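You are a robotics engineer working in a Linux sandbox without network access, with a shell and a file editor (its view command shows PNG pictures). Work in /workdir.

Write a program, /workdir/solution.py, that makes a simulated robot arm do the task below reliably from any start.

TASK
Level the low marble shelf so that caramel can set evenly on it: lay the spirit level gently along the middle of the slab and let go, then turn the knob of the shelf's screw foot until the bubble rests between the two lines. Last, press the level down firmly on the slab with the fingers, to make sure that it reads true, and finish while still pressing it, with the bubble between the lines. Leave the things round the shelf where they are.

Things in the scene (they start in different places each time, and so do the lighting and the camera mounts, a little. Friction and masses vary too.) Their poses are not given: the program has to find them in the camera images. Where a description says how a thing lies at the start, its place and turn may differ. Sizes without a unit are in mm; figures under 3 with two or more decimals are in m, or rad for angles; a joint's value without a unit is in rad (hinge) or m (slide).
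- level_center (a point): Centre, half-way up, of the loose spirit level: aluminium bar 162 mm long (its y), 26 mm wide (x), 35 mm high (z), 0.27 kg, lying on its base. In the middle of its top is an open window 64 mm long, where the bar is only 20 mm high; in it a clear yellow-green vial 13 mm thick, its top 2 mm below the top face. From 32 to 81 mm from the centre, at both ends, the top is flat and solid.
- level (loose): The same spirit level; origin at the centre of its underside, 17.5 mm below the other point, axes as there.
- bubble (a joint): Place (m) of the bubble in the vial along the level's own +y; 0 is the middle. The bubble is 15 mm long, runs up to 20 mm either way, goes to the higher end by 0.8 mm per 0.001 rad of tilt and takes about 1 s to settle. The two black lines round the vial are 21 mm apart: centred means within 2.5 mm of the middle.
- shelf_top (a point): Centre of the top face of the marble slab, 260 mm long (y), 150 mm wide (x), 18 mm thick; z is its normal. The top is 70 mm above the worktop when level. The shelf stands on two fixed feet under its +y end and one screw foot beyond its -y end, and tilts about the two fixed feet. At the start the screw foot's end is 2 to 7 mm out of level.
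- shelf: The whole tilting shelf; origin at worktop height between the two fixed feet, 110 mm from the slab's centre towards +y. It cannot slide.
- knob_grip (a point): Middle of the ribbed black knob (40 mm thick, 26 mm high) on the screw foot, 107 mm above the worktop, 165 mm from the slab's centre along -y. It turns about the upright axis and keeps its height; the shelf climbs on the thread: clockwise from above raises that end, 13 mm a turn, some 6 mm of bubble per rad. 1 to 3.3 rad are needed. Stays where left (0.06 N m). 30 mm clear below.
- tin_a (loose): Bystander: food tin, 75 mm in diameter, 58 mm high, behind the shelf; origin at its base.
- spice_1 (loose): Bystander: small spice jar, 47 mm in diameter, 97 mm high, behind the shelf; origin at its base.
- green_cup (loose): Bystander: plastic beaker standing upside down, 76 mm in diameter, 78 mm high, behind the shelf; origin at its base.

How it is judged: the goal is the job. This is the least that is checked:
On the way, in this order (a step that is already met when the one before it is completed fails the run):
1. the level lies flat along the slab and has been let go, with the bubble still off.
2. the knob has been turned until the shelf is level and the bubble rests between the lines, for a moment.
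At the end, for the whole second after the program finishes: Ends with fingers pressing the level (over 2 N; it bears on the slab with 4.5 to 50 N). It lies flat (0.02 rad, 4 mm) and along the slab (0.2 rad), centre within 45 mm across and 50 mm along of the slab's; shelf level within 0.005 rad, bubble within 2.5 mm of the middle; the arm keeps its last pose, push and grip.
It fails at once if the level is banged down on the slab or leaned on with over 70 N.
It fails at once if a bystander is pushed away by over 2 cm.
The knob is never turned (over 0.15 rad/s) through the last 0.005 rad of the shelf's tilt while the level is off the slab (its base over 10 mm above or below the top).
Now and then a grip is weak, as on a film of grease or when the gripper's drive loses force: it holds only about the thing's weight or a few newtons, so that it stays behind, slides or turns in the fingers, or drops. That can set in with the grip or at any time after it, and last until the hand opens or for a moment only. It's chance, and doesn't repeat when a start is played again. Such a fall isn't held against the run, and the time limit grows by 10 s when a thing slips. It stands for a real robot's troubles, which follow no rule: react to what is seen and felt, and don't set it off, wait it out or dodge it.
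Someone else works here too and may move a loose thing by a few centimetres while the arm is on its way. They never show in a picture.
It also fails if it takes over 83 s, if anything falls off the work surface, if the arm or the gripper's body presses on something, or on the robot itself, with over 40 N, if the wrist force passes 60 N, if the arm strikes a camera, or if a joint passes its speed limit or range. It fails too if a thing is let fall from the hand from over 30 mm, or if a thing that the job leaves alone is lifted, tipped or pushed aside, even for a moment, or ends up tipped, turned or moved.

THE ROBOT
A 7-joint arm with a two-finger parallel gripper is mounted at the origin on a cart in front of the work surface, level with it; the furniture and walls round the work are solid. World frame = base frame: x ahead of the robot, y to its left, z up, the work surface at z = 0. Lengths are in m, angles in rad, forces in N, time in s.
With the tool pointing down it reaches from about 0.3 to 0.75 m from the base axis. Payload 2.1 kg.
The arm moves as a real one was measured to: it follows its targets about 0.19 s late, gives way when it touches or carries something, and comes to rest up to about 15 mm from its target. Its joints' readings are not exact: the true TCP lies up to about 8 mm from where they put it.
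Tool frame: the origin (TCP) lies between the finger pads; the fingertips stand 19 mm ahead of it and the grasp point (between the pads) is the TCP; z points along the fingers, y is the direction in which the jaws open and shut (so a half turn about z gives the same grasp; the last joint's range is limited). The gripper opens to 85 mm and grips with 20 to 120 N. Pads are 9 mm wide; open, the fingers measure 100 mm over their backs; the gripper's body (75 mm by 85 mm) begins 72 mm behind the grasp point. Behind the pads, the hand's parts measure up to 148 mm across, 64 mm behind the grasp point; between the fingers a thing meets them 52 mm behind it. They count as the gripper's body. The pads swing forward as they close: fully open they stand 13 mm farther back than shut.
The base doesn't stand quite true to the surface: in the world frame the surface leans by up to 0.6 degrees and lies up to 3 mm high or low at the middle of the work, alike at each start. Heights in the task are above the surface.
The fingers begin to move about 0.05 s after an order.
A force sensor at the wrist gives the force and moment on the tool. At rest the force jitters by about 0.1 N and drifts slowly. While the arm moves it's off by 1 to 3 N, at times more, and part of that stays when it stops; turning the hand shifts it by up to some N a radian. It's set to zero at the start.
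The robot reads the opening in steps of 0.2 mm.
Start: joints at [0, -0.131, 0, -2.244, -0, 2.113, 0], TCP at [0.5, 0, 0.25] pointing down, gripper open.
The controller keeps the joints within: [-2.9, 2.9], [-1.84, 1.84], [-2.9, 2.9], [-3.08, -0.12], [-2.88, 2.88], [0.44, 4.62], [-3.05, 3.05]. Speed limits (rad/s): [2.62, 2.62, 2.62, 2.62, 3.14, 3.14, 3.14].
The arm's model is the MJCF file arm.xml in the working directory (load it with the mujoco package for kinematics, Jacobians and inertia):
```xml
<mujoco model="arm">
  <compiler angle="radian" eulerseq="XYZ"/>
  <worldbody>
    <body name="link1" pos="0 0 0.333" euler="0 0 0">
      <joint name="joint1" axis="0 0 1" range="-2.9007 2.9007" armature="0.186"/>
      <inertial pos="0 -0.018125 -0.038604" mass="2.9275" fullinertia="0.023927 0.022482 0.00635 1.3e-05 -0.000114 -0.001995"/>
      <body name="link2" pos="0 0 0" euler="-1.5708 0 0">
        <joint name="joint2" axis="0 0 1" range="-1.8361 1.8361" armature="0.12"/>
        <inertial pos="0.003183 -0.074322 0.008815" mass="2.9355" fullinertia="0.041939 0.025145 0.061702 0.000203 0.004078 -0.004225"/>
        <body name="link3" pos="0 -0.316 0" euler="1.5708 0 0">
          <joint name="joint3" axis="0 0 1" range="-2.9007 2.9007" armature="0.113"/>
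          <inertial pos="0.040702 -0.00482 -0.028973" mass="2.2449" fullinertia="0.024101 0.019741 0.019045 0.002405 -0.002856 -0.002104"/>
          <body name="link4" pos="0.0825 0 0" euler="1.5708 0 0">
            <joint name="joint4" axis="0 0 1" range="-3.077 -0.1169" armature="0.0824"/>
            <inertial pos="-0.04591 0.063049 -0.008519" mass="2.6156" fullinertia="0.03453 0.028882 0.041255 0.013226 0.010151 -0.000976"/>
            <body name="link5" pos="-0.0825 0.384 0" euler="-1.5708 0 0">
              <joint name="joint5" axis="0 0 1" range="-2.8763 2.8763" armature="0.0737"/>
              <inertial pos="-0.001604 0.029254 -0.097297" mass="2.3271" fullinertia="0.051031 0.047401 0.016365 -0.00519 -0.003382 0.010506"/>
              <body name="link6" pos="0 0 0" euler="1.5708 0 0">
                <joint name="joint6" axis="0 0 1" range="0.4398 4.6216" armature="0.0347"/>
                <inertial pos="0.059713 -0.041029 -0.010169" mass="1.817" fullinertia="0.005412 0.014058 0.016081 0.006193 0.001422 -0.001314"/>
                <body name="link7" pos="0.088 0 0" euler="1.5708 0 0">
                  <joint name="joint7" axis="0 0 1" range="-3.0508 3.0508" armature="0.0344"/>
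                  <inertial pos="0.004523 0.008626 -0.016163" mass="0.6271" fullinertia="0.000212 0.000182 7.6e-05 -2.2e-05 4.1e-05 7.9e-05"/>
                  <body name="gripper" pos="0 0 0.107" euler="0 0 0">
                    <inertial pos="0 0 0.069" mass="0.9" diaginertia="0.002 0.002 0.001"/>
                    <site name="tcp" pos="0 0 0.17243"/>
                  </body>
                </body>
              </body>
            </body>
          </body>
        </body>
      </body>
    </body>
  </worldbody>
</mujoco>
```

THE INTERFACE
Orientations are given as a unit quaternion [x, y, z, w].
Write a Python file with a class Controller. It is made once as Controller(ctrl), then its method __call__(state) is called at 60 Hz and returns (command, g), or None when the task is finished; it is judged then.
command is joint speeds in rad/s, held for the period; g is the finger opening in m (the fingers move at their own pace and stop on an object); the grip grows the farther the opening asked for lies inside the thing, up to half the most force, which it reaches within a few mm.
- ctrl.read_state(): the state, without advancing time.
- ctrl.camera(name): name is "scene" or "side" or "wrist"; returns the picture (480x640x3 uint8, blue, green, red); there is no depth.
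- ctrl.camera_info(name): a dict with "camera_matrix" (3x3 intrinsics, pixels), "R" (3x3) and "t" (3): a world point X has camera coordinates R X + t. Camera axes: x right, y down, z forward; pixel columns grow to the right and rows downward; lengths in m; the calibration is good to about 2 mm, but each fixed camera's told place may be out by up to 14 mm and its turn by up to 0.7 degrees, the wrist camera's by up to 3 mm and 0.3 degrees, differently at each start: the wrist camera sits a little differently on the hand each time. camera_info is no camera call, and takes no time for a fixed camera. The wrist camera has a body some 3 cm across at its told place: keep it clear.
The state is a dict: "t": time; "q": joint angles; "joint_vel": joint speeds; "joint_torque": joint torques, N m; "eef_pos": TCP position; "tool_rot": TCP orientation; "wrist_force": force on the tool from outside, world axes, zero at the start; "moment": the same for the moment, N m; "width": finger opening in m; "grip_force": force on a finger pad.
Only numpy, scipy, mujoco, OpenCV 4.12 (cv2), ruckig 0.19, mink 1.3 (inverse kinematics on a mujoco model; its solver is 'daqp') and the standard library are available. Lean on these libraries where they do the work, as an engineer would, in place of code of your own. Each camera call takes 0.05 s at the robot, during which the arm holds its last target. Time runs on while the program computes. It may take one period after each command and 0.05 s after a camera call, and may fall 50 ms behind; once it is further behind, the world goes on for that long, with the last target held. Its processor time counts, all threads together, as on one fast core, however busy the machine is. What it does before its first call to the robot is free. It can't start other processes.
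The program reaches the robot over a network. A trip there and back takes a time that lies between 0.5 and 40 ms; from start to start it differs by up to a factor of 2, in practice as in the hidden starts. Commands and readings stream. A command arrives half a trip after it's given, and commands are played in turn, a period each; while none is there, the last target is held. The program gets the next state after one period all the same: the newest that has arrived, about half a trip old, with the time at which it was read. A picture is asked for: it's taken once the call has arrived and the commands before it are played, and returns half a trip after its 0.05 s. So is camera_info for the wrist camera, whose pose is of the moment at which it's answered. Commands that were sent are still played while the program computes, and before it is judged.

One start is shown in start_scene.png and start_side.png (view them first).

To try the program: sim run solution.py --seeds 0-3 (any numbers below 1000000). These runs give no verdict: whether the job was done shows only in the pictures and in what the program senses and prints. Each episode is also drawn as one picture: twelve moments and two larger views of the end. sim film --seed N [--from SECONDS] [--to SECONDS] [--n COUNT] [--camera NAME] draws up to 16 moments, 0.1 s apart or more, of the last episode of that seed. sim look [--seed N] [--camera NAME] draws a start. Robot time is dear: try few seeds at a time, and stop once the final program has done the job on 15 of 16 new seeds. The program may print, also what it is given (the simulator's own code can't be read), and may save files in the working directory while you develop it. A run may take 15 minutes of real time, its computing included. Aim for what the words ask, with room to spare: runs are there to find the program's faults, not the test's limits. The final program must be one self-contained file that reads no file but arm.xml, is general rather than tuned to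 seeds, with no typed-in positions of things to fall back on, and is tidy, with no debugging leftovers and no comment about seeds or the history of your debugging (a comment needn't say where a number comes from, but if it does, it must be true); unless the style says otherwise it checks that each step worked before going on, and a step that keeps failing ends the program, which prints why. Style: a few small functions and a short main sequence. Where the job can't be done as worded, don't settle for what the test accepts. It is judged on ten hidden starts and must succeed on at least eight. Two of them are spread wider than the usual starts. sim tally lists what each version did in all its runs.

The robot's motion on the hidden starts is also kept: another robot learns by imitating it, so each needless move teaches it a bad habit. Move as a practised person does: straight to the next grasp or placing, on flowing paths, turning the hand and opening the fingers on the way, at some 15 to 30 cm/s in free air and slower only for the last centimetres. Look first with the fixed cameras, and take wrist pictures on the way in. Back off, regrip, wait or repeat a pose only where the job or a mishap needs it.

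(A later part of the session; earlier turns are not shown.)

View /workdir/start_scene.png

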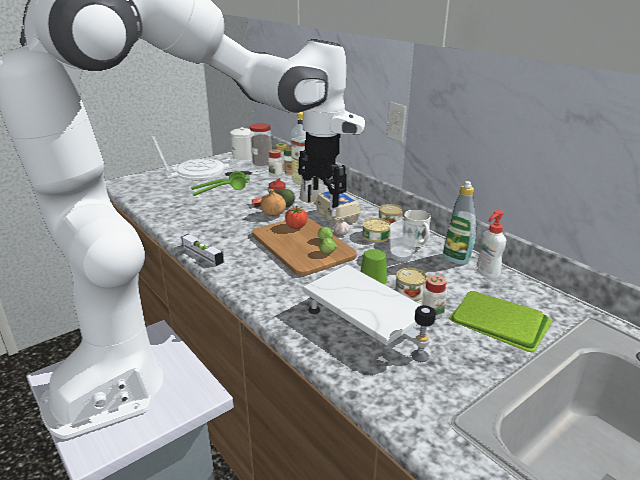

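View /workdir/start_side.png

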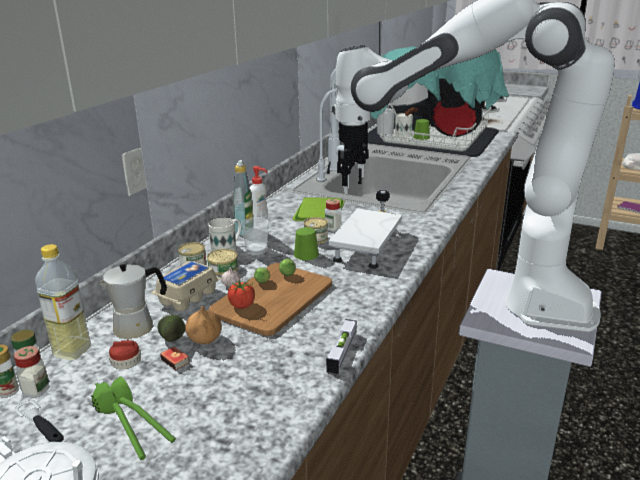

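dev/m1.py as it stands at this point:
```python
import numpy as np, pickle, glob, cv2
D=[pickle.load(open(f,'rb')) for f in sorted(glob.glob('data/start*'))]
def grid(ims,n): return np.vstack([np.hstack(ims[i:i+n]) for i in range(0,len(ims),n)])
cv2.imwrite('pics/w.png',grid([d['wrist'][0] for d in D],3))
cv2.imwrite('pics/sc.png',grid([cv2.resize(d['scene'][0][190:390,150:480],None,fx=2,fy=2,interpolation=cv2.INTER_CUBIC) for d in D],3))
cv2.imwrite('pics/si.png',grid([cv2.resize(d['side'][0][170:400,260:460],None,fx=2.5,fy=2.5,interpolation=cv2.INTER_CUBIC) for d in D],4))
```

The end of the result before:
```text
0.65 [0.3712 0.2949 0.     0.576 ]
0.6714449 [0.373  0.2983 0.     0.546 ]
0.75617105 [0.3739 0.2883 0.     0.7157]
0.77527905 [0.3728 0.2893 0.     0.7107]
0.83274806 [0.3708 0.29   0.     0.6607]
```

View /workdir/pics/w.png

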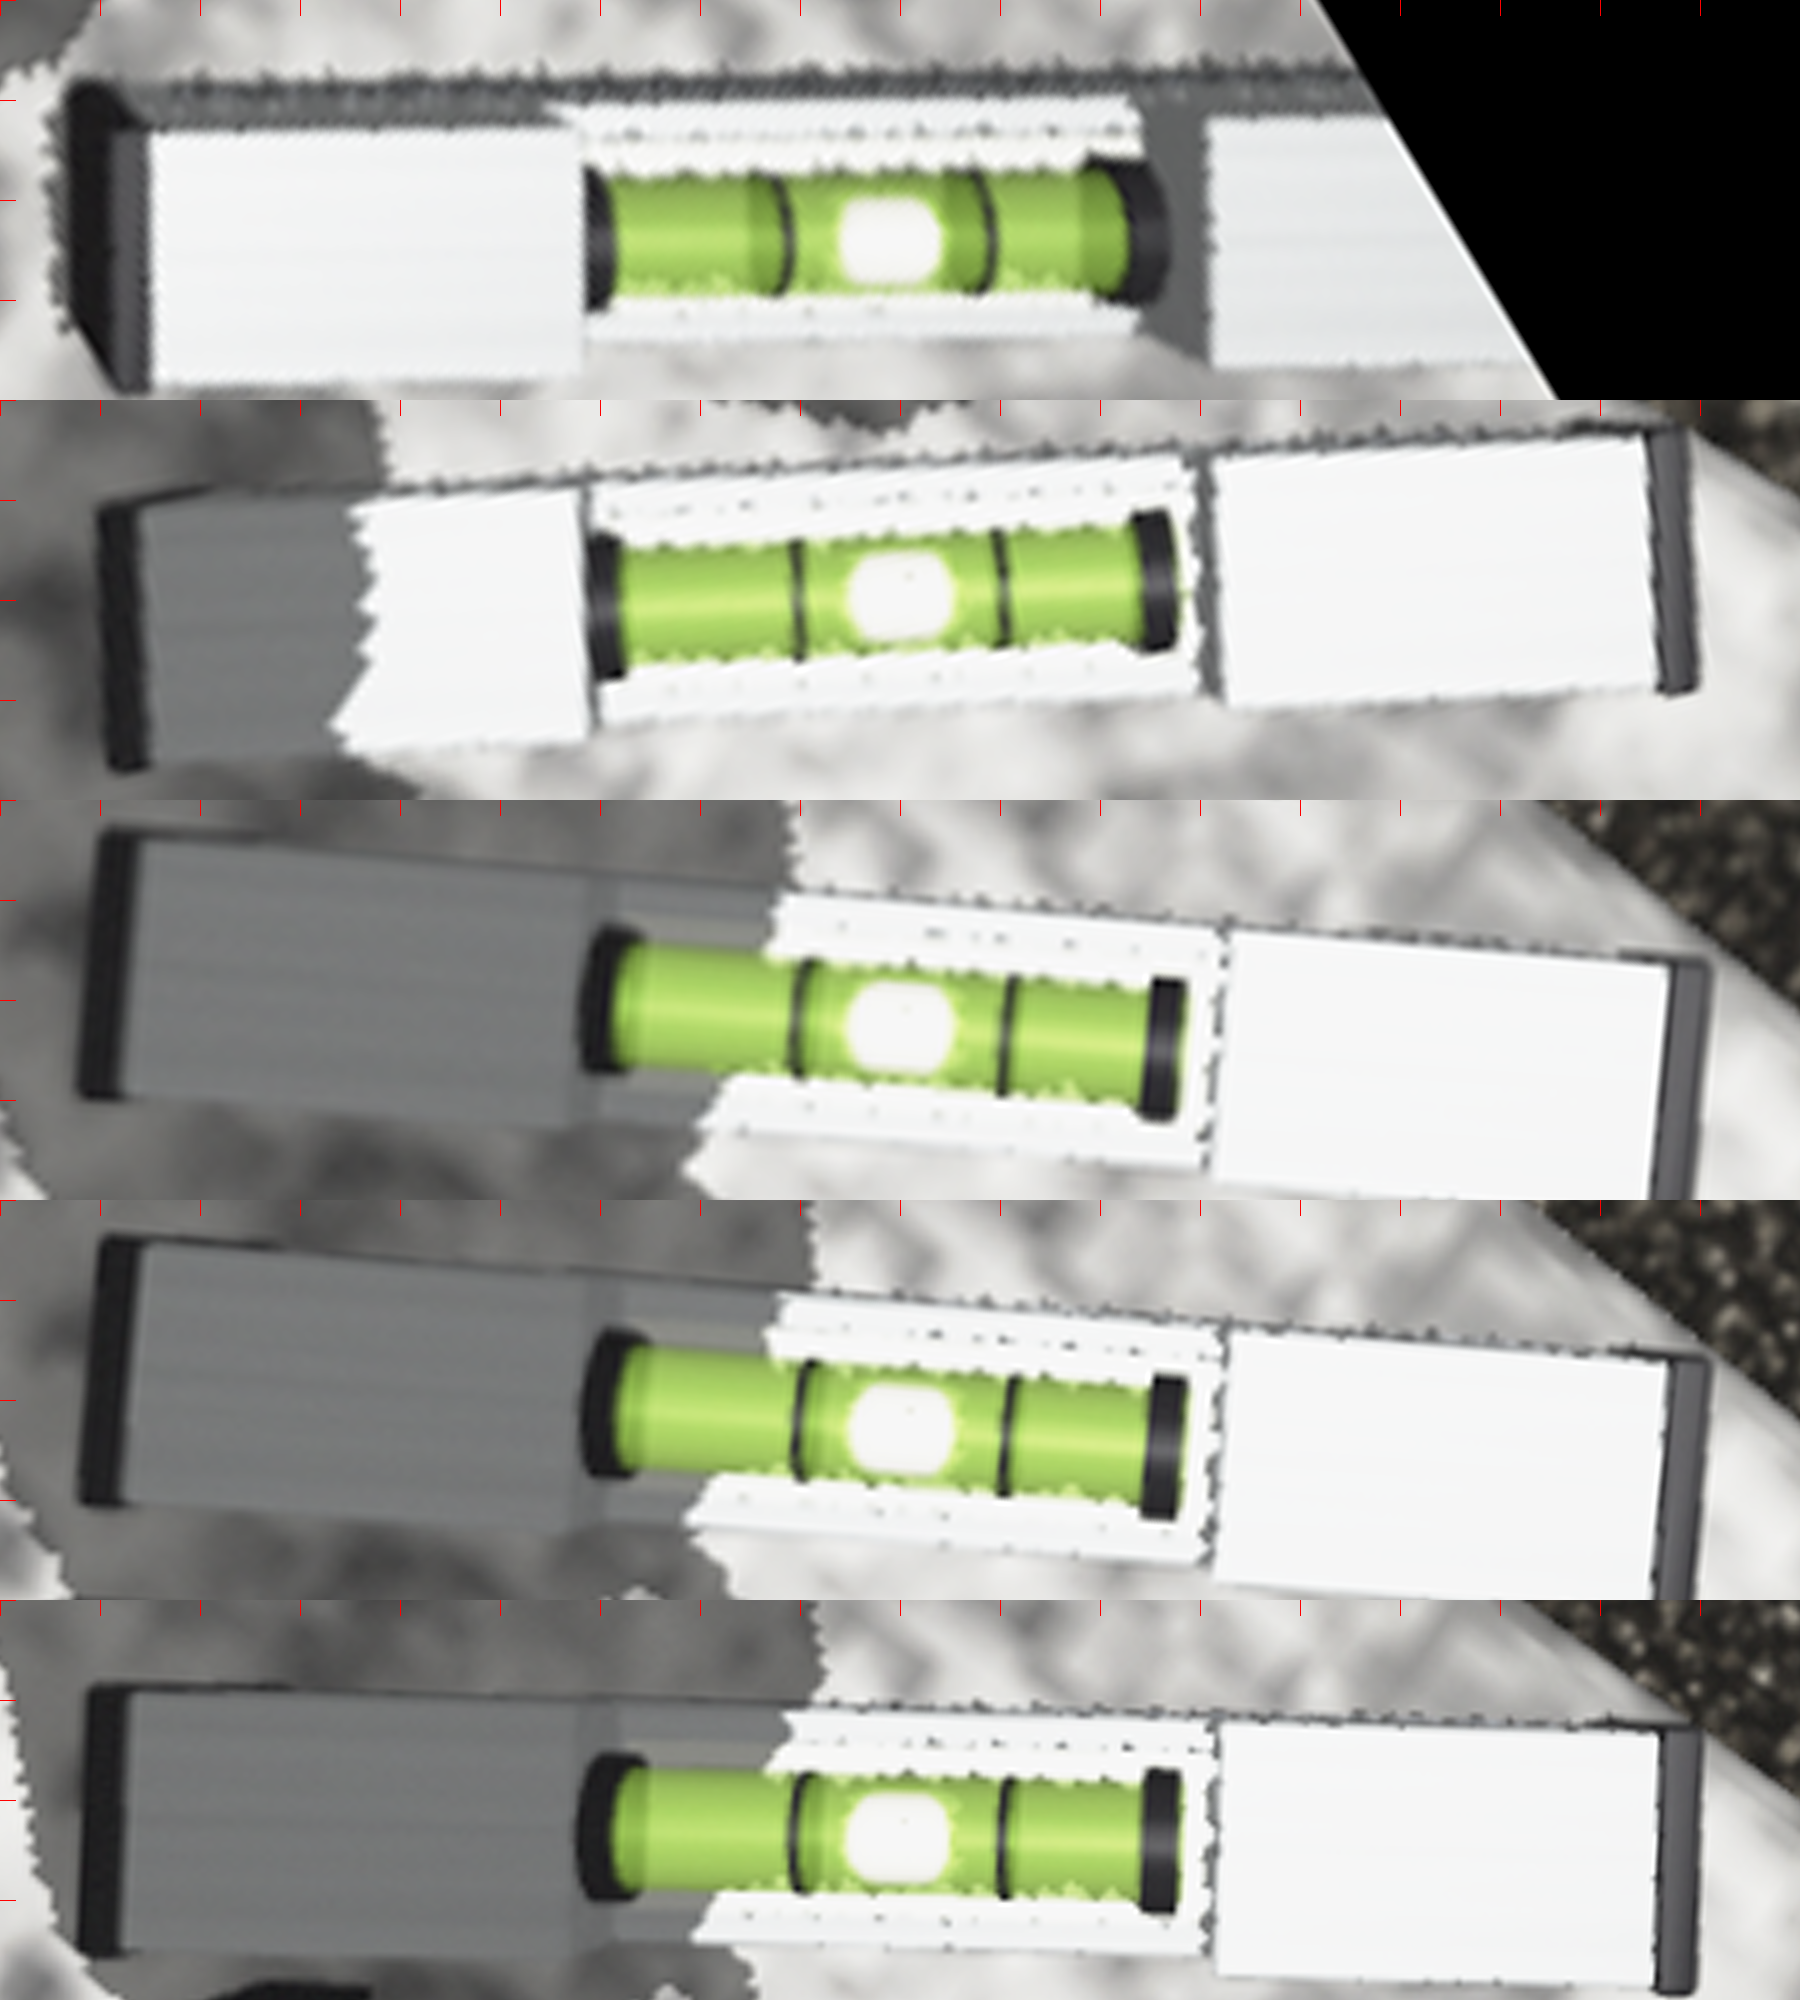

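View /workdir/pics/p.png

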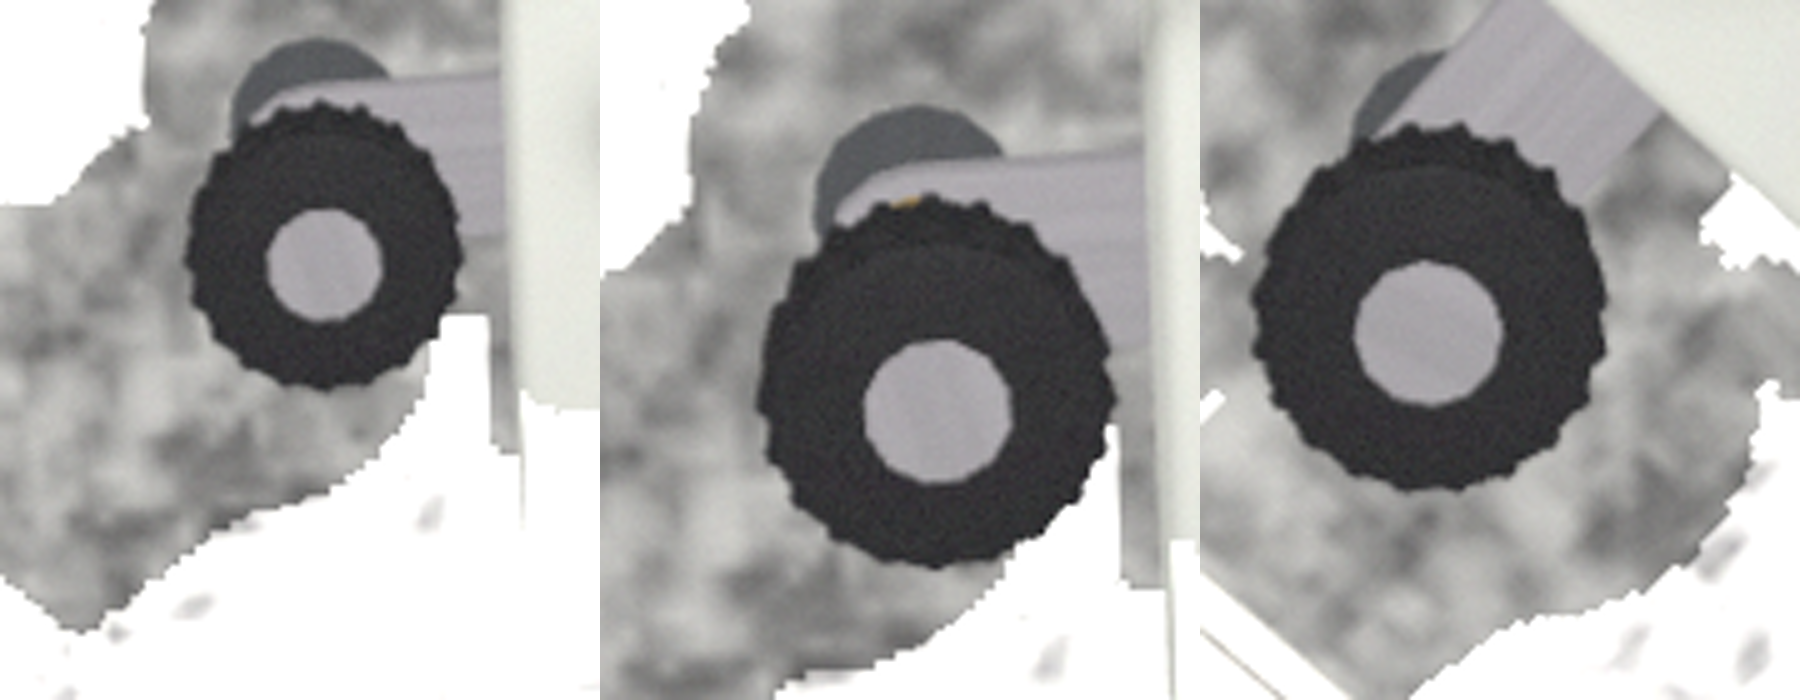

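```bash
cd /workdir; cat > solution.py <<'E'
"""Level a marble shelf: lay the spirit level on it, turn the screw foot, press the level down.

A pose is [x, y, z, yaw, pitch]. Its x axis runs along the level, along the slab towards the
knob, and, for the hand, across the jaws away from the camera. Steps that take time are
generators that yield one command per control period.
"""
import itertools
from functools import cached_property

import cv2
import mink
import mujoco
import numpy as np
import ruckig
from scipy.optimize import least_squares
from scipy.spatial.transform import Rotation

cv2.setNumThreads(1)

DT = 1 / 60
UP = np.array([0, 0, 1.0, 0, 0])
TURN = np.array([0, 0, 0, 1.0, 0])
FINGERS_DOWN = np.diag([1.0, -1, -1])
FINGERTIP = 0.019

SLAB_HEIGHT = 0.070
KNOB_TOP = (0.165, 0, 0.050)    # from the centre of the slab's top
LEVEL_TOP, LEVEL_WIDTH = 0.035, 0.026
VIAL_AXIS, VIAL_RADIUS = 0.0265, 0.0065
BUBBLE_PER_RAD = 0.006

LAY_AT = (0.010, 0, 0)          # a little towards the knob, to keep the vial in view from there
VIAL_IN_VIEW = (1.05, -1.05)    # hand yaws, from the shelf's, that show the vial from the knob
CENTRED = 0.001                 # bubble error at which the knob is left alone
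PRESS_FORCE = 15.0
FAST, GENTLE, CREEP = 0.28, 0.15, 0.025
TRIES = 5


class Setback(Exception):
    """A step did not work; the job goes on from a fresh look."""


# ---------------------------------------------------------------- geometry

def grid(*axes):
    return np.stack(np.meshgrid(*axes, indexing="ij"), -1).reshape(-1, len(axes)).astype(float)


def axes_of(pose):
    return Rotation.from_euler("ZY", pose[3:]).as_matrix()


def place(poses, points):
    """World positions (..., n, 3) of a thing's points (n, 3) for its poses (..., 5)."""
    poses = poses[..., None, :]
    x, y, z = np.reshape(points, (-1, 3)).T
    cos, sin = np.cos(poses[..., 3:]), np.sin(poses[..., 3:])
    x, z = cos[..., 1] * x + sin[..., 1] * z, cos[..., 1] * z - sin[..., 1] * x
    x, y = cos[..., 0] * x - sin[..., 0] * y, sin[..., 0] * x + cos[..., 0] * y
    return poses[..., :3] + np.stack([x, y, z], -1)


def shifted(pose, offset):
    return np.r_[place(pose, offset)[0], pose[3:]]


def local(pose, point):
    return axes_of(pose).T @ (point[:3] - pose[:3])


def turned_near(pose, yaw):
    """The pose, turned by the half turns that bring it nearest to this yaw."""
    halves = round((yaw - pose[3]) / np.pi)
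    return np.r_[pose[:3], pose[3] + halves * np.pi, pose[4] * (-1) ** halves]


def in_reach(point):
    return point[0] > 0.15 and np.hypot(point[0], point[1]) < 0.8


# ---------------------------------------------------------------- pictures

class View:
    """A picture with its camera, and the layers that tell the things in it apart."""

    def __init__(self, image, matrix, axes, eye, hand=None):
        self.image, self.matrix, self.axes, self.eye, self.hand = image, matrix, axes, eye, hand

    def project(self, points):
        p = (points - self.eye) @ (self.axes @ self.matrix.T)
        return p[..., :2] / np.maximum(p[..., 2:], 1e-3)

    def on_plane(self, pixels, z):
        pixels = np.reshape(pixels, (-1, 2))
        rays = np.c_[pixels, np.ones(len(pixels))] @ np.linalg.inv(self.axes @ self.matrix.T)
        return self.eye + rays * (z - self.eye[2]) / rays[:, 2:]

    def sample(self, layer, points, outside=np.nan):
        pixels = self.project(points).astype(np.float32)
        values = cv2.remap(layer, pixels.reshape(-1, *pixels.shape[-2:]), None,
                           cv2.INTER_LINEAR, borderValue=outside)
        return values.reshape(pixels.shape[:-1])

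    @cached_property
    def colours(self):
        return [c.astype(np.float32) for c in cv2.split(self.image)]

    @cached_property
    def shade(self):
        """Log brightness, in which contrast is the same in light and in shadow."""
        return cv2.log(cv2.cvtColor(self.image, cv2.COLOR_BGR2GRAY).astype(np.float32) + 20)

    @cached_property
    def green(self):
        b, g, r = self.colours
        return np.clip(np.minimum(4 * (g - b) / (g + 10) - 0.3, 16 * (g - r) / (g + 10) + 0.5), 0, 1)

    @cached_property
    def smooth(self):
        """Plain, colourless surface, as the marble is and the speckled worktop is not."""
        b, g, r = self.colours
        rough = cv2.morphologyEx(cv2.GaussianBlur(self.shade, (0, 0), 0.8), cv2.MORPH_GRADIENT,
                                 np.ones((3, 3)))
        return np.float32((rough < 0.028) & (abs(g - b) + abs(r - g) < 0.3 * g) & (g > 50))


def search(score, pose, *stages):
    """Coarse-to-fine grid search in x, y and yaw; a stage is (step, count, yaw step, count)."""
    for step, n, yaw_step, m in stages:
        shifts = step * np.arange(-n, n + 1)
        poses = pose + grid(shifts, shifts, [0], yaw_step * np.arange(-m, m + 1), [0])
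        scores = score(poses)
        pose = poses[scores.argmax()]
    return scores.max(), pose


def slab_outline(margins):
    return np.vstack([part for m in margins for part in (
        grid(np.linspace(-0.12, 0.12, 11), [-0.075 - m, 0.075 + m], [0]),
        grid([-0.13 - m, 0.13 + m], np.linspace(-0.066, 0.066, 9), [0]))])


def knob_score(view, poses):
    """Contrast of the knob's grey cap with the black ring round it; poses are of its top."""
    angles = np.linspace(0, 2 * np.pi, 12, endpoint=False)
    circle = np.c_[np.cos(angles), np.sin(angles), 0 * angles]
    cap, ring = (view.sample(view.shade, place(poses, np.vstack([r * circle for r in radii])))
                 for radii in ((0.004, 0.0075), (0.0095, 0.016)))
    return np.nan_to_num(cap.mean(-1) - ring.mean(-1) - cap.std(-1) - ring.std(-1), nan=-1)


def find_knob(view, guess):
    score, knob = search(lambda poses: knob_score(view, poses), guess,
                         (0.003, 10, 0, 0), (0.0007, 4, 0, 0))
    return knob if score > 0.15 else None


def find_shelf(fixed, wrist):
    """The slab is a smooth rectangle in speckle; the knob stands dark beyond one end of it."""
    def score(views, inside, outside):
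        return lambda poses: sum(
            v.sample(v.smooth, place(poses, slab_outline(inside)), 0.5).mean(-1)
            - v.sample(v.smooth, place(poses, slab_outline(outside)), 0.3).mean(-1) for v in views)

    plain = cv2.morphologyEx(wrist.smooth, cv2.MORPH_OPEN, np.ones((11, 11)))
    if not plain.any():
        return None
    middle = wrist.on_plane(np.median(np.argwhere(plain)[:, ::-1], 0), SLAB_HEIGHT)[0]
    _, shelf = search(score([wrist], (-0.012, -0.04), (0.012,)), np.r_[middle, 0, 0],
                      (0.015, 4, 0.15, 10), (0.005, 4, 0.03, 3))
    quality, shelf = search(score([wrist], (-0.004, -0.008, -0.014), (0, 0.003, 0.008)), shelf,
                            (0.002, 3, 0.01, 3))
    knob = grid([0.155, 0.165, 0.175], [-0.01, 0, 0.01], [0.03, 0.04])
    ends = [turned_near(shelf, shelf[3] + turn) for turn in (0, -np.pi if shelf[3] > 0 else np.pi)]
    shelf = min(ends, key=lambda end: sum(knob_shade(v, end) for v in fixed))
    return shelf if quality > 0.3 else None


def knob_shade(view, shelf):
    """Brightness of the darkest knob-sized patch near where this shelf's knob would be."""
    near = place(shelf, grid(*(c + np.linspace(-0.035, 0.035, 8) for c in KNOB_TOP)))
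    return view.sample(cv2.blur(view.shade, (11, 11)), near, 6.0).min()


def vial_patches(view, height):
    """Rough poses of the level for the vial-shaped green patches, if it lies at this height."""
    mask = cv2.morphologyEx(np.uint8(view.green > 0.5), cv2.MORPH_CLOSE, np.ones((5, 5)))
    for contour in cv2.findContours(mask, cv2.RETR_EXTERNAL, cv2.CHAIN_APPROX_SIMPLE)[0]:
        points = view.on_plane(contour, height + VIAL_AXIS)
        centre, sides, angle = cv2.minAreaRect(np.float32(points[:, :2]))
        if 0.015 < max(sides) < 0.09 and min(sides) < 0.035 and in_reach(centre):
            yield np.r_[centre, height, np.radians(angle + 90 * (sides[0] < sides[1])), 0]


def level_score(view, poses):
    """A green vial, no green round it, and end caps darker than the top."""
    def mean(layer, x, y, z):
        return view.sample(layer, place(poses, grid(np.r_[x, np.negative(x)], y, [z]))).mean(-1)

    vial = mean(view.green, [0.014, 0.019, 0.024], [0], 0.028)
    around = (mean(view.green, [0.042, 0.055], [0], LEVEL_TOP)
              + mean(view.green, [0, 0.02], [-0.022, 0.022], 0.028))
    caps = (mean(view.shade, [0.05, 0.068], [0], LEVEL_TOP)
            - mean(view.shade, [0.080], [-0.008, 0, 0.008], 0.033))
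    return np.nan_to_num(vial * np.clip(1 - around, 0, 1) * (0.3 + np.clip(caps, 0, 1)))


def spot_level(fixed, heights):
    """Rough pose of the level from the fixed cameras, preferring what both of them see."""
    seen = [[search(lambda poses: level_score(view, poses), patch,
                    (0.006, 2, 0.13, 12), (0.002, 2, 0.03, 3))
             for height in heights for patch in vial_patches(view, height)] for view in fixed]
    options = seen[0] + seen[1]
    for (score_a, a), (score_b, b) in itertools.product(*seen):
        b = turned_near(b, a[3])
        apart = np.linalg.norm(a[:3] - b[:3])
        if apart < 0.08 and abs(a[3] - b[3]) < 0.4 and a[2] == b[2]:
            options.append((score_a + score_b - 2 * apart, (a + b) / 2))
    score, level = max(options, key=lambda option: option[0], default=(0, None))
    return level if score > 0.35 else None


def level_edges(view, level):
    """Edges that the view should show: (layer, points, direction in which the layer falls)."""
    along, across = np.eye(3)[:2]
    eye = local(level, view.eye)
    rim = np.cross(along, eye - [0, 0, VIAL_AXIS])
    rim /= np.linalg.norm(rim)
    for end in (-1, 1):
        yield view.shade, grid([0.077 * end], np.linspace(-0.009, 0.009, 5), [LEVEL_TOP]), end * along
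        yield view.shade, grid([0.0265 * end], [-0.002, 0, 0.002], [0.0338]), end * along
        vial = grid(np.linspace(-0.021, 0.021, 8), [0], [VIAL_AXIS])
        yield view.green, vial + end * VIAL_RADIUS * rim, end * rim
        for side in (-1, 1):
            yield view.shade, grid([0.0105 * end + 0.0007 * side], [-0.001, 0.001], [0.0332]), -side * along
            if side * eye[1] < 0.013:
                yield view.shade, grid([0.0785 * end, 0.0795 * end], [0.0133 * side], [LEVEL_TOP]), -side * across


def match_edges(view, level, reach):
    """Look for each edge within reach; gives model points, pixels found and edge normals."""
    steps = np.linspace(-reach, reach, round(reach / 0.0001) + 1)
    matches = []
    for layer, points, direction in level_edges(view, level):
        lines = place(level, points)[:, None] + np.outer(steps, axes_of(level) @ direction)
        profile = view.sample(layer, lines)
        fall = np.nan_to_num(profile[:, :-6] - profile[:, 6:])
        best = fall.argmax(1)
        found = view.project(lines[np.arange(len(points)), best + 3])
        tangent = np.cross(direction, [0, 0, 1]) if direction[0] else np.array([1, 0, 0])
        ahead = view.project(place(level, points + 0.001 * tangent)) - view.project(place(level, points))
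        normals = ahead[:, ::-1] * [1, -1] / np.linalg.norm(ahead, axis=1, keepdims=True)
        matches.append(np.c_[points, found, normals][fall.max(1) > 0.15])
    return np.split(np.vstack(matches), [3, 5], axis=1)


def fit_level(view, guess, free_height=0.01, free_pitch=0.002):
    """Fit the level's edges to the picture, starting within some mm; None if they don't fit."""
    freedom = np.array([0.02, 0.02, free_height, 0.2, free_pitch])
    level = guess
    for reach in (0.006, 0.003):
        points, found, normals = match_edges(view, level, reach)
        if len(points) < 18:
            return None

        def misfit(pose):
            gaps = ((view.project(place(pose, points)) - found) * normals).sum(1)
            return np.r_[gaps, (pose - guess) / freedom]

        fit = least_squares(misfit, level, loss="soft_l1", f_scale=0.7, x_scale=freedom, max_nfev=10)
        level = fit.x
    good = abs(fit.fun[:len(points)]) < 1.3
    return level if good.sum() >= 20 and good.mean() > 0.7 else None


def find_level(view, guess, free_height=0.01):
    """The level in a wrist picture: where it is expected, or else at a green patch nearby."""
    patches = [turned_near(p, guess[3]) for p in vial_patches(view, guess[2])
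               if np.linalg.norm(p[:2] - guess[:2]) < 0.15]
    starts = sorted(patches + [guess], key=lambda pose: -level_score(view, pose[None])[0])
    fits = (fit_level(view, start, free_height) for start in starts[:2])
    return next((level for level in fits if level is not None), None)


def read_bubble(view, level):
    """Place of the white bubble along the level's x; None if it isn't seen."""
    places = np.linspace(-0.026, 0.026, 261)
    strip = place(level, grid(places, [-0.0015, 0, 0.0015], [0.0332])).reshape(-1, 3, 3)
    blue, green = (view.sample(c, strip).mean(1) for c in view.colours[:2])
    white = places[(blue > 0.82 * green) & (green > 0.75 * np.nanmedian(green))]
    if len(white) < 25 or np.ptp(white) > 0.016:
        return None
    return (white[0] + white[-1]) / 2


# ---------------------------------------------------------------- the arm

class Stroke:
    """A straight, jerk-limited change of pose. Strokes that overlap in time add up and blend."""

    def __init__(self, change, speed, turn_speed):
        self.change, self.time = change, 0.0
        size = np.maximum([np.linalg.norm(change[:3]), np.linalg.norm(change[3:])], 1e-4)
        limits = ruckig.InputParameter(1)
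        limits.target_position = [1.0]
        limits.max_velocity = [min([speed, turn_speed] / size)]
        limits.max_acceleration = [min([0.8, 5.0] / size)]
        limits.max_jerk = [min([5.0, 30.0] / size)]
        self.profile = ruckig.Trajectory(1)
        ruckig.Ruckig(1).calculate(limits, self.profile)

    def to_go(self):
        return self.change * (1 - self.profile.at_time(self.time)[0][0])

    def time_left(self):
        return self.profile.duration - self.time


class Arm:
    """Follows strokes with feedback against lag and friction, and gives way to force on request."""

    def __init__(self, ctrl):
        self.ctrl = ctrl
        model = mujoco.MjModel.from_xml_path("arm.xml")
        self.plan, self.probe = mink.Configuration(model), mink.Configuration(model)
        self.reach = mink.FrameTask("tcp", "site", position_cost=1.0, orientation_cost=0.5)
        self.elbow = mink.PostureTask(model, cost=[0, 0, 0.3, 0, 0, 0, 0])
        self.limits = [mink.ConfigurationLimit(model, min_distance_from_limits=0.06),
                       mink.VelocityLimit(model, {f"joint{i}": 2.2 for i in range(1, 8)})]

        self.state = ctrl.read_state()
        self.target = np.array(self.state["q"])
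        self.plan.update(self.target)
        self.elbow.set_target(self.target)
        self.goal, self.strokes, self.trim = self.pose(self.target), [], np.zeros(7)
        self.opening = self.state["width"]
        self.force = np.zeros(3)
        self.wanted_force = None
        self.holding = False

        self.lens, axes, eye = self.calibration("wrist")
        tool_axes, tcp = self.tool(self.target)
        self.mount = tool_axes.T @ axes, tool_axes.T @ (eye - tcp)

    def tool(self, q):
        self.probe.update(q)
        site = self.probe.data.site("tcp")
        return site.xmat.reshape(3, 3).copy(), site.xpos.copy()

    def pose(self, q=None):
        axes, tcp = self.tool(self.state["q"] if q is None else q)
        yaw, pitch, _ = Rotation.from_matrix(axes @ FINGERS_DOWN).as_euler("ZYX")
        rough = self.state["q"][0] - self.state["q"][6]
        return np.r_[tcp, yaw + 2 * np.pi * round((rough - yaw) / (2 * np.pi)), pitch]

    @staticmethod
    def yaw_range(pose):
        """The hand yaws that the last joint allows at this place."""
        return np.arctan2(pose[1], pose[0]) + np.array([-2.9, 2.9])

    def calibration(self, name):
        info = self.ctrl.camera_info(name)
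        axes = np.transpose(info["R"])
        return np.array(info["camera_matrix"]), axes, -axes @ info["t"]

    def fixed_views(self):
        return [View(self.ctrl.camera(name), *self.calibration(name)) for name in ("scene", "side")]

    def wrist_view(self):
        image = self.ctrl.camera("wrist")
        after = self.ctrl.read_state()
        q = after["q"] - PICTURE_AGE * after["joint_vel"]
        axes, tcp = self.tool(q)
        return View(image, self.lens, axes @ self.mount[0], tcp + axes @ self.mount[1], self.pose(q))

    def send(self, goal, speed=FAST, turn_speed=1.8):
        self.strokes.append(Stroke(goal - self.goal, speed, turn_speed))
        self.goal = goal.copy()

    def reference(self):
        return self.goal - sum(stroke.to_go() for stroke in self.strokes)

    def halt(self):
        self.goal, self.strokes = self.reference(), []

    def time_left(self):
        return max((stroke.time_left() for stroke in self.strokes), default=0)

    def tick(self):
        """The command for one period."""
        self.force += 0.3 * (self.state["wrist_force"] - self.force)
        for stroke in self.strokes:
            stroke.time += DT
        self.strokes = [stroke for stroke in self.strokes if stroke.time_left() > 0]
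        if self.wanted_force is not None:
            self.goal[:3] += DT * np.clip(0.0015 * (self.force - self.wanted_force), -CREEP, CREEP)

        pose = self.reference()
        self.reach.set_target(mink.SE3.from_rotation_and_translation(
            mink.SO3.from_matrix(axes_of(pose) @ FINGERS_DOWN), pose[:3]))
        speed = mink.solve_ik(self.plan, [self.reach, self.elbow], DT, "daqp", 1e-5, limits=self.limits)
        self.plan.integrate_inplace(speed, DT)

        error = self.plan.q - 0.10 * speed - self.state["q"]
        if self.wanted_force is None:
            self.trim = np.clip(self.trim + 4.0 * DT * error, -0.05, 0.05)
        target = self.plan.q + 0.12 * speed + error + self.trim
        command = np.clip(0.6 * (target - self.target) / DT, -2.4, 2.4)
        self.target = self.target + command * DT
        return command, self.opening

    def run(self, until, timeout=8.0):
        """Go on until the condition holds; tells whether it did so in time."""
        end = self.state["t"] + timeout
        while not until():
            if self.state["t"] >= end:
                return False
            yield self.tick()
            if self.holding and self.state["width"] < LEVEL_WIDTH - 0.005:
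                raise Setback("the level slipped out of the fingers")
            if np.linalg.norm(self.force) > 30:
                raise Setback("the hand ran into something")
        return True

    def wait(self, seconds):
        yield from self.run(lambda: False, seconds)

    def travel(self, left=0.0):
        """Go on until the strokes have this many seconds left."""
        yield from self.run(lambda: self.time_left() <= left)

    def arrive(self):
        yield from self.travel()
        yield from self.run(lambda: np.linalg.norm(self.pose()[:3] - self.goal[:3]) < 0.002, 0.6)

    def grip(self, width):
        """Close on a thing of this width, giving way to it."""
        self.opening, self.wanted_force = width - 0.012, self.force.copy()
        yield from self.run(lambda: self.state["grip_force"] > 35, 0.7)
        if abs(self.state["width"] - width) > 0.005:
            raise Setback("the fingers did not close on the thing")

    def release(self, opening):
        self.opening, self.holding = opening, False
        yield from self.run(lambda: self.state["width"] > opening - 0.008, 0.7)
        self.wanted_force = None

    def touch_down(self, pose, force):
        """Come down to the pose, creeping at the end, until this force is felt; gives the tare."""
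        self.send(pose + 0.010 * UP, GENTLE)
        yield from self.travel(0.15)
        self.send(pose - 0.020 * UP, CREEP)
        yield from self.wait(0.2)
        tare = self.force.copy()
        touched = yield from self.run(lambda: self.force[2] - tare[2] > force, self.time_left() + 0.3)
        self.halt()
        if not touched:
            raise Setback("felt nothing under the hand")
        return tare

PICTURE_AGE = 0.05

# ---------------------------------------------------------------- the job

def pick_up(arm, level):
    """Grasp the level across its middle, correcting from wrist pictures on the way in."""
    def grasp(height=0.0):
        return np.r_[level[:2], level[2] + FINGERTIP + 0.004 + height, level[3], 0]

    level = turned_near(level, np.clip(arm.goal[3] - 0.4, *(arm.yaw_range(level) + [1.6, -1.6])))
    arm.opening = 0.048
    arm.send(grasp(0.085))
    for left in (0.6, 0.15):
        yield from arm.travel(left)
        seen = find_level(arm.wrist_view(), level)
        if seen is not None:
            level = seen
            arm.send(grasp(0.085))
    if seen is None:
        raise Setback("the level is not under the hand")

    yield from arm.travel(0.3)
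    arm.send(grasp(), GENTLE)
    yield from arm.run(lambda: arm.pose()[2] < grasp(0.06)[2])
    seen = find_level(arm.wrist_view(), level, free_height=0.002)
    if seen is None:
        raise Setback("lost sight of the level")
    if np.linalg.norm(seen[:2] - level[:2]) > 0.008:
        arm.halt()
    level = seen
    arm.send(np.r_[grasp()[:2], arm.goal[2], grasp()[3:]])
    if arm.goal[2] > grasp(0.02)[2]:
        yield from arm.travel(0.1)
    arm.send(grasp(), GENTLE)
    yield from arm.arrive()
    yield from arm.grip(LEVEL_WIDTH)
    arm.wanted_force, arm.holding = None, True
    return level


def in_hand(arm, grasp):
    """See how the level sits in the fingers; grasp is the hand's pose in the level's frame."""
    view = arm.wrist_view()
    expected = shifted(view.hand - np.r_[0, 0, 0, grasp[3:]], -grasp[:3])
    level = fit_level(view, expected, free_height=0.005, free_pitch=0.05)
    if level is None:
        raise Setback("the level has moved in the fingers")
    return np.r_[local(level, view.hand), view.hand[3:] - level[3:]]


def lay_down(arm, level, shelf):
    """Carry the held level to the middle of the slab, set it down gently and let go."""
    def hand_pose():
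        return shifted(spot, grasp[:3]) + np.r_[0, 0, 0, grasp[3:]]

    grasp = np.r_[local(level, arm.pose()), 0, 0]
    spot = turned_near(shifted(shelf, LAY_AT), arm.goal[3] - 0.5)
    arm.send(np.r_[arm.goal[:2], hand_pose()[2] + 0.035, arm.goal[3:]])
    yield from arm.travel(0.35)
    grasp = in_hand(arm, grasp)
    arm.send(hand_pose() + 0.035 * UP)
    yield from arm.travel(0.5)
    grasp = in_hand(arm, grasp)
    arm.send(hand_pose() + 0.035 * UP)
    yield from arm.travel(0.3)
    tare = yield from arm.touch_down(hand_pose(), 3.0)
    arm.wanted_force = tare + [0, 0, 4]
    yield from arm.wait(0.1)
    level = shifted(arm.pose() - np.r_[0, 0, 0, grasp[3:]], -grasp[:3]) * [1, 1, 1, 1, 0]
    yield from arm.release(0.048)
    arm.send(np.r_[arm.goal[:2], level[2] + 0.10, arm.goal[3], 0])
    yield from arm.travel()
    return level


def lies_on_middle(level, shelf):
    along, across, up = abs(local(shelf, level))
    askew = abs(turned_near(level, shelf[3])[3] - shelf[3])
    return along < 0.035 and across < 0.025 and up < 0.018 and askew < 0.12


def look_at_level(arm, level, shelf):
    """Check that the level lies along the slab; gives it and the bubble's place towards the knob."""
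    view = arm.wrist_view()
    level = find_level(view, turned_near(level, shelf[3]), free_height=0.002)
    if level is None or not lies_on_middle(level, shelf):
        raise Setback("the level is not seen along the middle of the slab")
    bubble = read_bubble(view, level)
    if bubble is None:
        raise Setback("the bubble is not seen")
    return level, bubble


def resting_bubble(arm, level, shelf):
    """Watch until the bubble has stopped."""
    last = np.inf
    for _ in range(8):
        yield from arm.wait(0.25)
        _, bubble = look_at_level(arm, level, shelf)
        if abs(bubble - last) < 0.0003:
            return bubble
        last = bubble
    raise Setback("the bubble does not come to rest")


def plan_turn(arm, knob, shelf, turn):
    """Hand yaws for gripping and for ending the turn, such that the vial is in view at the end."""
    low, high = arm.yaw_range(knob)
    ends = [shelf[3] + yaw for yaw in VIAL_IN_VIEW]
    plans = [(np.clip(end - turn, low, high), end) for end in ends]
    return min(plans, key=lambda p: 10 * abs(p[1] - p[0] - turn) + abs(p[0] - arm.goal[3]))


def turn_knob(arm, level, shelf, bubble):
    """Turn the knob until the bubble rests in the middle, taking a new grip if it falls short."""
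    def grasp(height=0.0):
        return np.r_[knob[:2], knob[2] - 0.005 + height, start, 0]

    knob = shifted(np.r_[shelf[:2], level[2], shelf[3:]], KNOB_TOP)
    start, end = plan_turn(arm, knob, shelf, bubble / BUBBLE_PER_RAD)
    arm.opening = 0.066
    arm.send(grasp(0.05))
    yield from arm.travel(0.15)
    knob = find_knob(arm.wrist_view(), knob)
    if knob is None:
        raise Setback("the knob is not under the hand")
    arm.send(grasp(0.05))
    yield from arm.travel(0.25)
    arm.send(grasp(), GENTLE)

    for _ in range(TRIES):
        yield from arm.arrive()
        yield from arm.grip(0.040)
        arm.send(np.r_[arm.goal[:3], end, 0], turn_speed=1.5)
        yield from arm.travel()
        bubble = yield from resting_bubble(arm, level, shelf)
        if CENTRED < abs(bubble) < 0.4 * BUBBLE_PER_RAD:
            arm.send(arm.goal + bubble / BUBBLE_PER_RAD * TURN, turn_speed=1.0)
            yield from arm.travel()
            bubble = yield from resting_bubble(arm, level, shelf)
        yield from arm.release(0.066)
        if abs(bubble) <= CENTRED:
            arm.send(arm.goal + 0.045 * UP)
            yield from arm.travel(0.25)
            return
        print(f"the bubble is still {1000 * bubble:.1f} mm off: taking a new grip")
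        start, end = plan_turn(arm, knob, shelf, bubble / BUBBLE_PER_RAD)
        arm.send(grasp())
    raise Setback("turning the knob does not centre the bubble")


def press(arm, level, shelf):
    """Press on the level's solid end with shut fingers, and check the bubble under the load."""
    def spot():
        return np.r_[place(level, (0.054, 0, LEVEL_TOP + FINGERTIP))[0], arm.goal[3], 0]

    arm.send(spot() + 0.035 * UP)
    yield from arm.wait(0.25)
    arm.opening = 0.0
    yield from arm.travel(0.15)
    level, _ = look_at_level(arm, level, shelf)
    arm.send(spot() + 0.035 * UP)
    yield from arm.travel(0.25)
    tare = yield from arm.touch_down(spot(), 2.5)
    arm.wanted_force = tare + [0, 0, PRESS_FORCE]
    if not (yield from arm.run(lambda: arm.force[2] - tare[2] > PRESS_FORCE - 2, 3.0)):
        raise Setback("the press does not build up")
    bubble = yield from resting_bubble(arm, level, shelf)
    if abs(bubble) > 2 * CENTRED:
        raise Setback("the bubble is off under the press")
    print(f"done: pressing with {arm.force[2] - tare[2]:.1f} N, bubble {1000 * bubble:+.1f} mm off")


def back_off(arm, level, shelf):
    """After a setback: let go, rise, and find the level afresh."""
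    raise NotImplementedError


def job(arm):
    fixed = arm.fixed_views()
    shelf, level = find_shelf(fixed, arm.wrist_view()), spot_level(fixed, [0.0])
    for _ in range(TRIES):
        if shelf is None or level is None:
            print("stopping: cannot find the", "shelf" if shelf is None else "level")
            return
        try:
            if not lies_on_middle(level, shelf):
                level = yield from pick_up(arm, level)
                level = yield from lay_down(arm, level, shelf)
            level, bubble = look_at_level(arm, level, shelf)
            if abs(bubble) > CENTRED:
                yield from turn_knob(arm, level, shelf, bubble)
            yield from press(arm, level, shelf)
            return
        except Setback as why:
            print(f"setback at {arm.state['t']:.1f} s: {why}")
            return
    print("stopping: too many setbacks")


class Controller:
    def __init__(self, ctrl):
        self.ctrl, self.arm, self.steps = ctrl, None, None

    def __call__(self, state):
        if self.arm is None:
            self.arm = Arm(self.ctrl)
            self.steps = job(self.arm)
        self.arm.state = state
        return next(self.steps, None)
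E
cat > dev/t3.py <<'E'
import sys; sys.path.insert(0,'.')
from solution import *
import pickle,glob,time
np.set_printoptions(precision=4,suppress=True,linewidth=200)
def mk(im,i):
    R=np.array(i['R']); return View(im,np.array(i['camera_matrix']),R.T,-R.T@i['t'])
for f in sorted(glob.glob('data/start*')):
    d=pickle.load(open(f,'rb')); V=[mk(*d[n]) for n in ('scene','side','wrist')]
    t=time.time(); S=find_shelf(V[:2],V[2]); t1=time.time(); L=spot_level(V[:2],[0.]); t2=time.time(); W=find_level(V[2],L); t3=time.time()
    print(S,L,W, W is not None and read_bubble(V[2],W), np.array([t1-t,t2-t1,t3-t2]))
log,pics=pickle.load(open(sorted(glob.glob('data/ex1*'))[-1],'rb'))
class C:
    def read_state(s): return pics[2][5]
    def camera_info(s,n): return pics[2][2]
arm=Arm(C())
for k in range(2,9):
  for age in (0,0.025,0.05,0.075) if k in (3,4,5) else (0,):
    b=pics[k][4]; q=b['q']-age*b['joint_vel']; a,p=arm.tool(q)
    v=View(pics[k][1],arm.lens,a@arm.mount[0],p+a@arm.mount[1]); t=time.time()
    W=find_level(v,np.array([.38,.26,0,-1,0])); print(k,age,W,W is not None and read_bubble(v,W),time.time()-t)
for k in range(9,13):
    v=mk(pics[k][1],pics[k][2]); t=time.time(); K=find_knob(v,np.array([.52,-.38,.118,0,0])); print(K,time.time()-t,knob_score(v,K[None]))
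E
OMP_NUM_THREADS=1 python dev/t3.py
```

```text
[ 0.5423 -0.1114  0.07   -1.7316 -0.    ] [0.4054 0.4732 0.     1.8565 0.    ] None False [0.186  0.0732 0.025 ]
[ 0.4816 -0.1066  0.07   -1.52    0.    ] [0.3924 0.2811 0.     1.4139 0.    ] [ 0.3978  0.2711 -0.0091  1.423  -0.    ] -0.0005999999999999998 [0.0884 0.1284 0.0639]
[ 0.5168 -0.2073  0.07   -1.5516 -0.    ] [0.3797 0.2512 0.     2.1553 0.    ] [ 0.3831  0.2638 -0.0146  2.2113  0.    ] 0.0005999999999999981 [0.0821 0.1138 0.0497]
[ 0.4825 -0.1765  0.07   -1.43    0.    ] [0.4032 0.2839 0.     2.1672 0.    ] [ 0.4043  0.2594 -0.0114  2.1934  0.0001] -1.734723475976807e-18 [0.0791 0.1417 0.058 ]
[ 0.4249 -0.0638  0.07   -1.6316 -0.    ] [0.3761 0.3335 0.     1.4213 0.    ] [ 0.3806  0.3153  0.0057  1.3971 -0.0001] -0.000700000000000001 [0.0916 0.0886 0.0574]
[ 0.4448 -0.1265  0.07   -1.7116 -0.    ] [0.42   0.3879 0.     0.4022 0.    ] None False [0.0874 0.0755 0.0193]
[ 0.4795 -0.1355  0.07   -1.5916 -0.    ] [0.4036 0.2873 0.     0.7059 0.    ] [ 0.4007  0.2688 -0.0042  0.7407 -0.0002] 9.99999999999994e-05 [0.0798 0.0624 0.0547]
[ 0.4502 -0.1843  0.07   -1.44    0.    ] [0.4094 0.325  0.     2.7611 0.    ] [ 0.4082  0.3156 -0.0118  2.7516  0.    ] 0.0006999999999999992 [0.0605 0.0707 0.0427]
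[ 0.4978 -0.0804  0.07   -1.43    0.    ] [0.476  0.3796 0.     1.5652 0.    ] [ 0.4817  0.3436 -0.0094  1.5063  0.    ] 0.0001999999999999988 [0.0759 0.0699 0.0483]
[ 0.445  -0.1003  0.07   -1.44    0.    ] [0.4168 0.2218 0.     2.1592 0.    ] [ 0.4168  0.237  -0.0092  2.1909  0.0001] -0.00010000000000000113 [0.0814 0.0808 0.0519]
[ 0.4408 -0.2026  0.07   -1.6716 -0.    ] [0.3918 0.2689 0.     2.2623 0.    ] [ 0.3892  0.2342 -0.0141  2.3086  0.0002] -0.00010000000000000113 [0.0812 0.0707 0.0544]
[ 0.4552 -0.1243  0.07   -1.54    0.    ] [0.403  0.3741 0.     1.1346 0.    ] None False [0.0858 0.0859 0.0189]
2 0 [ 0.3831  0.2638 -0.0146 -0.9303 -0.    ] -0.0006000000000000016 0.07996034622192383
3 0 [ 0.3876  0.2724 -0.0164 -0.9762  0.    ] -0.00030000000000000165 0.05704808235168457
3 0.025 [ 0.3851  0.2671 -0.0143 -0.9465  0.    ] -0.00030000000000000165 0.057585954666137695
3 0.05 [ 0.3827  0.2613 -0.0116 -0.9294  0.    ] -0.00030000000000000165 0.05266714096069336
3 0.075 [ 0.3803  0.2554 -0.0092 -0.9126  0.    ] -0.00030000000000000165 0.05218362808227539
4 0 [ 0.3758  0.302  -0.0123 -0.9758 -0.    ] -0.0006000000000000016 0.058537960052490234
4 0.025 [ 0.3745  0.294  -0.0105 -0.954  -0.    ] -0.0006000000000000016 0.056104183197021484
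4 0.05 [ 0.3732  0.2859 -0.0091 -0.9303 -0.    ] -0.0006000000000000016 0.0554046630859375
4 0.075 [ 0.3718  0.2772 -0.0065 -0.9072 -0.    ] -0.0006000000000000016 0.06007957458496094
5 0 [ 0.3738  0.2983 -0.0056 -0.9749  0.    ] -0.0005000000000000004 0.055686235427856445
5 0.025 [ 0.3752  0.2935 -0.0041 -0.9579  0.    ] -0.0005000000000000004 0.05213212966918945
5 0.05 [ 0.3765  0.2886 -0.0024 -0.9405  0.    ] -0.00040000000000000105 0.0494842529296875
5 0.075 [ 0.3777  0.2837 -0.0008 -0.9225  0.    ] -0.00040000000000000105 0.04993581771850586
6 0 [ 0.3769  0.2896 -0.0008 -0.9371 -0.0001] -0.000700000000000001 0.04810786247253418
7 0 [ 0.376   0.2909 -0.0008 -0.9371 -0.0001] -0.0006000000000000016 0.05431628227233887
8 0 [ 0.3752  0.2917 -0.0011 -0.9376 -0.0002] -0.0006000000000000016 0.055048227310180664
[ 0.5094 -0.371   0.118   0.      0.    ] 0.00703120231628418 [0.7227]
[ 0.5096 -0.3694  0.118   0.      0.    ] 0.0065538883209228516 [0.7649]
[ 0.5096 -0.3696  0.118   0.      0.    ] 0.00648951530456543 [0.7543]
[ 0.5087 -0.3703  0.118   0.      0.    ] 0.006388187408447266 [0.7669]
```

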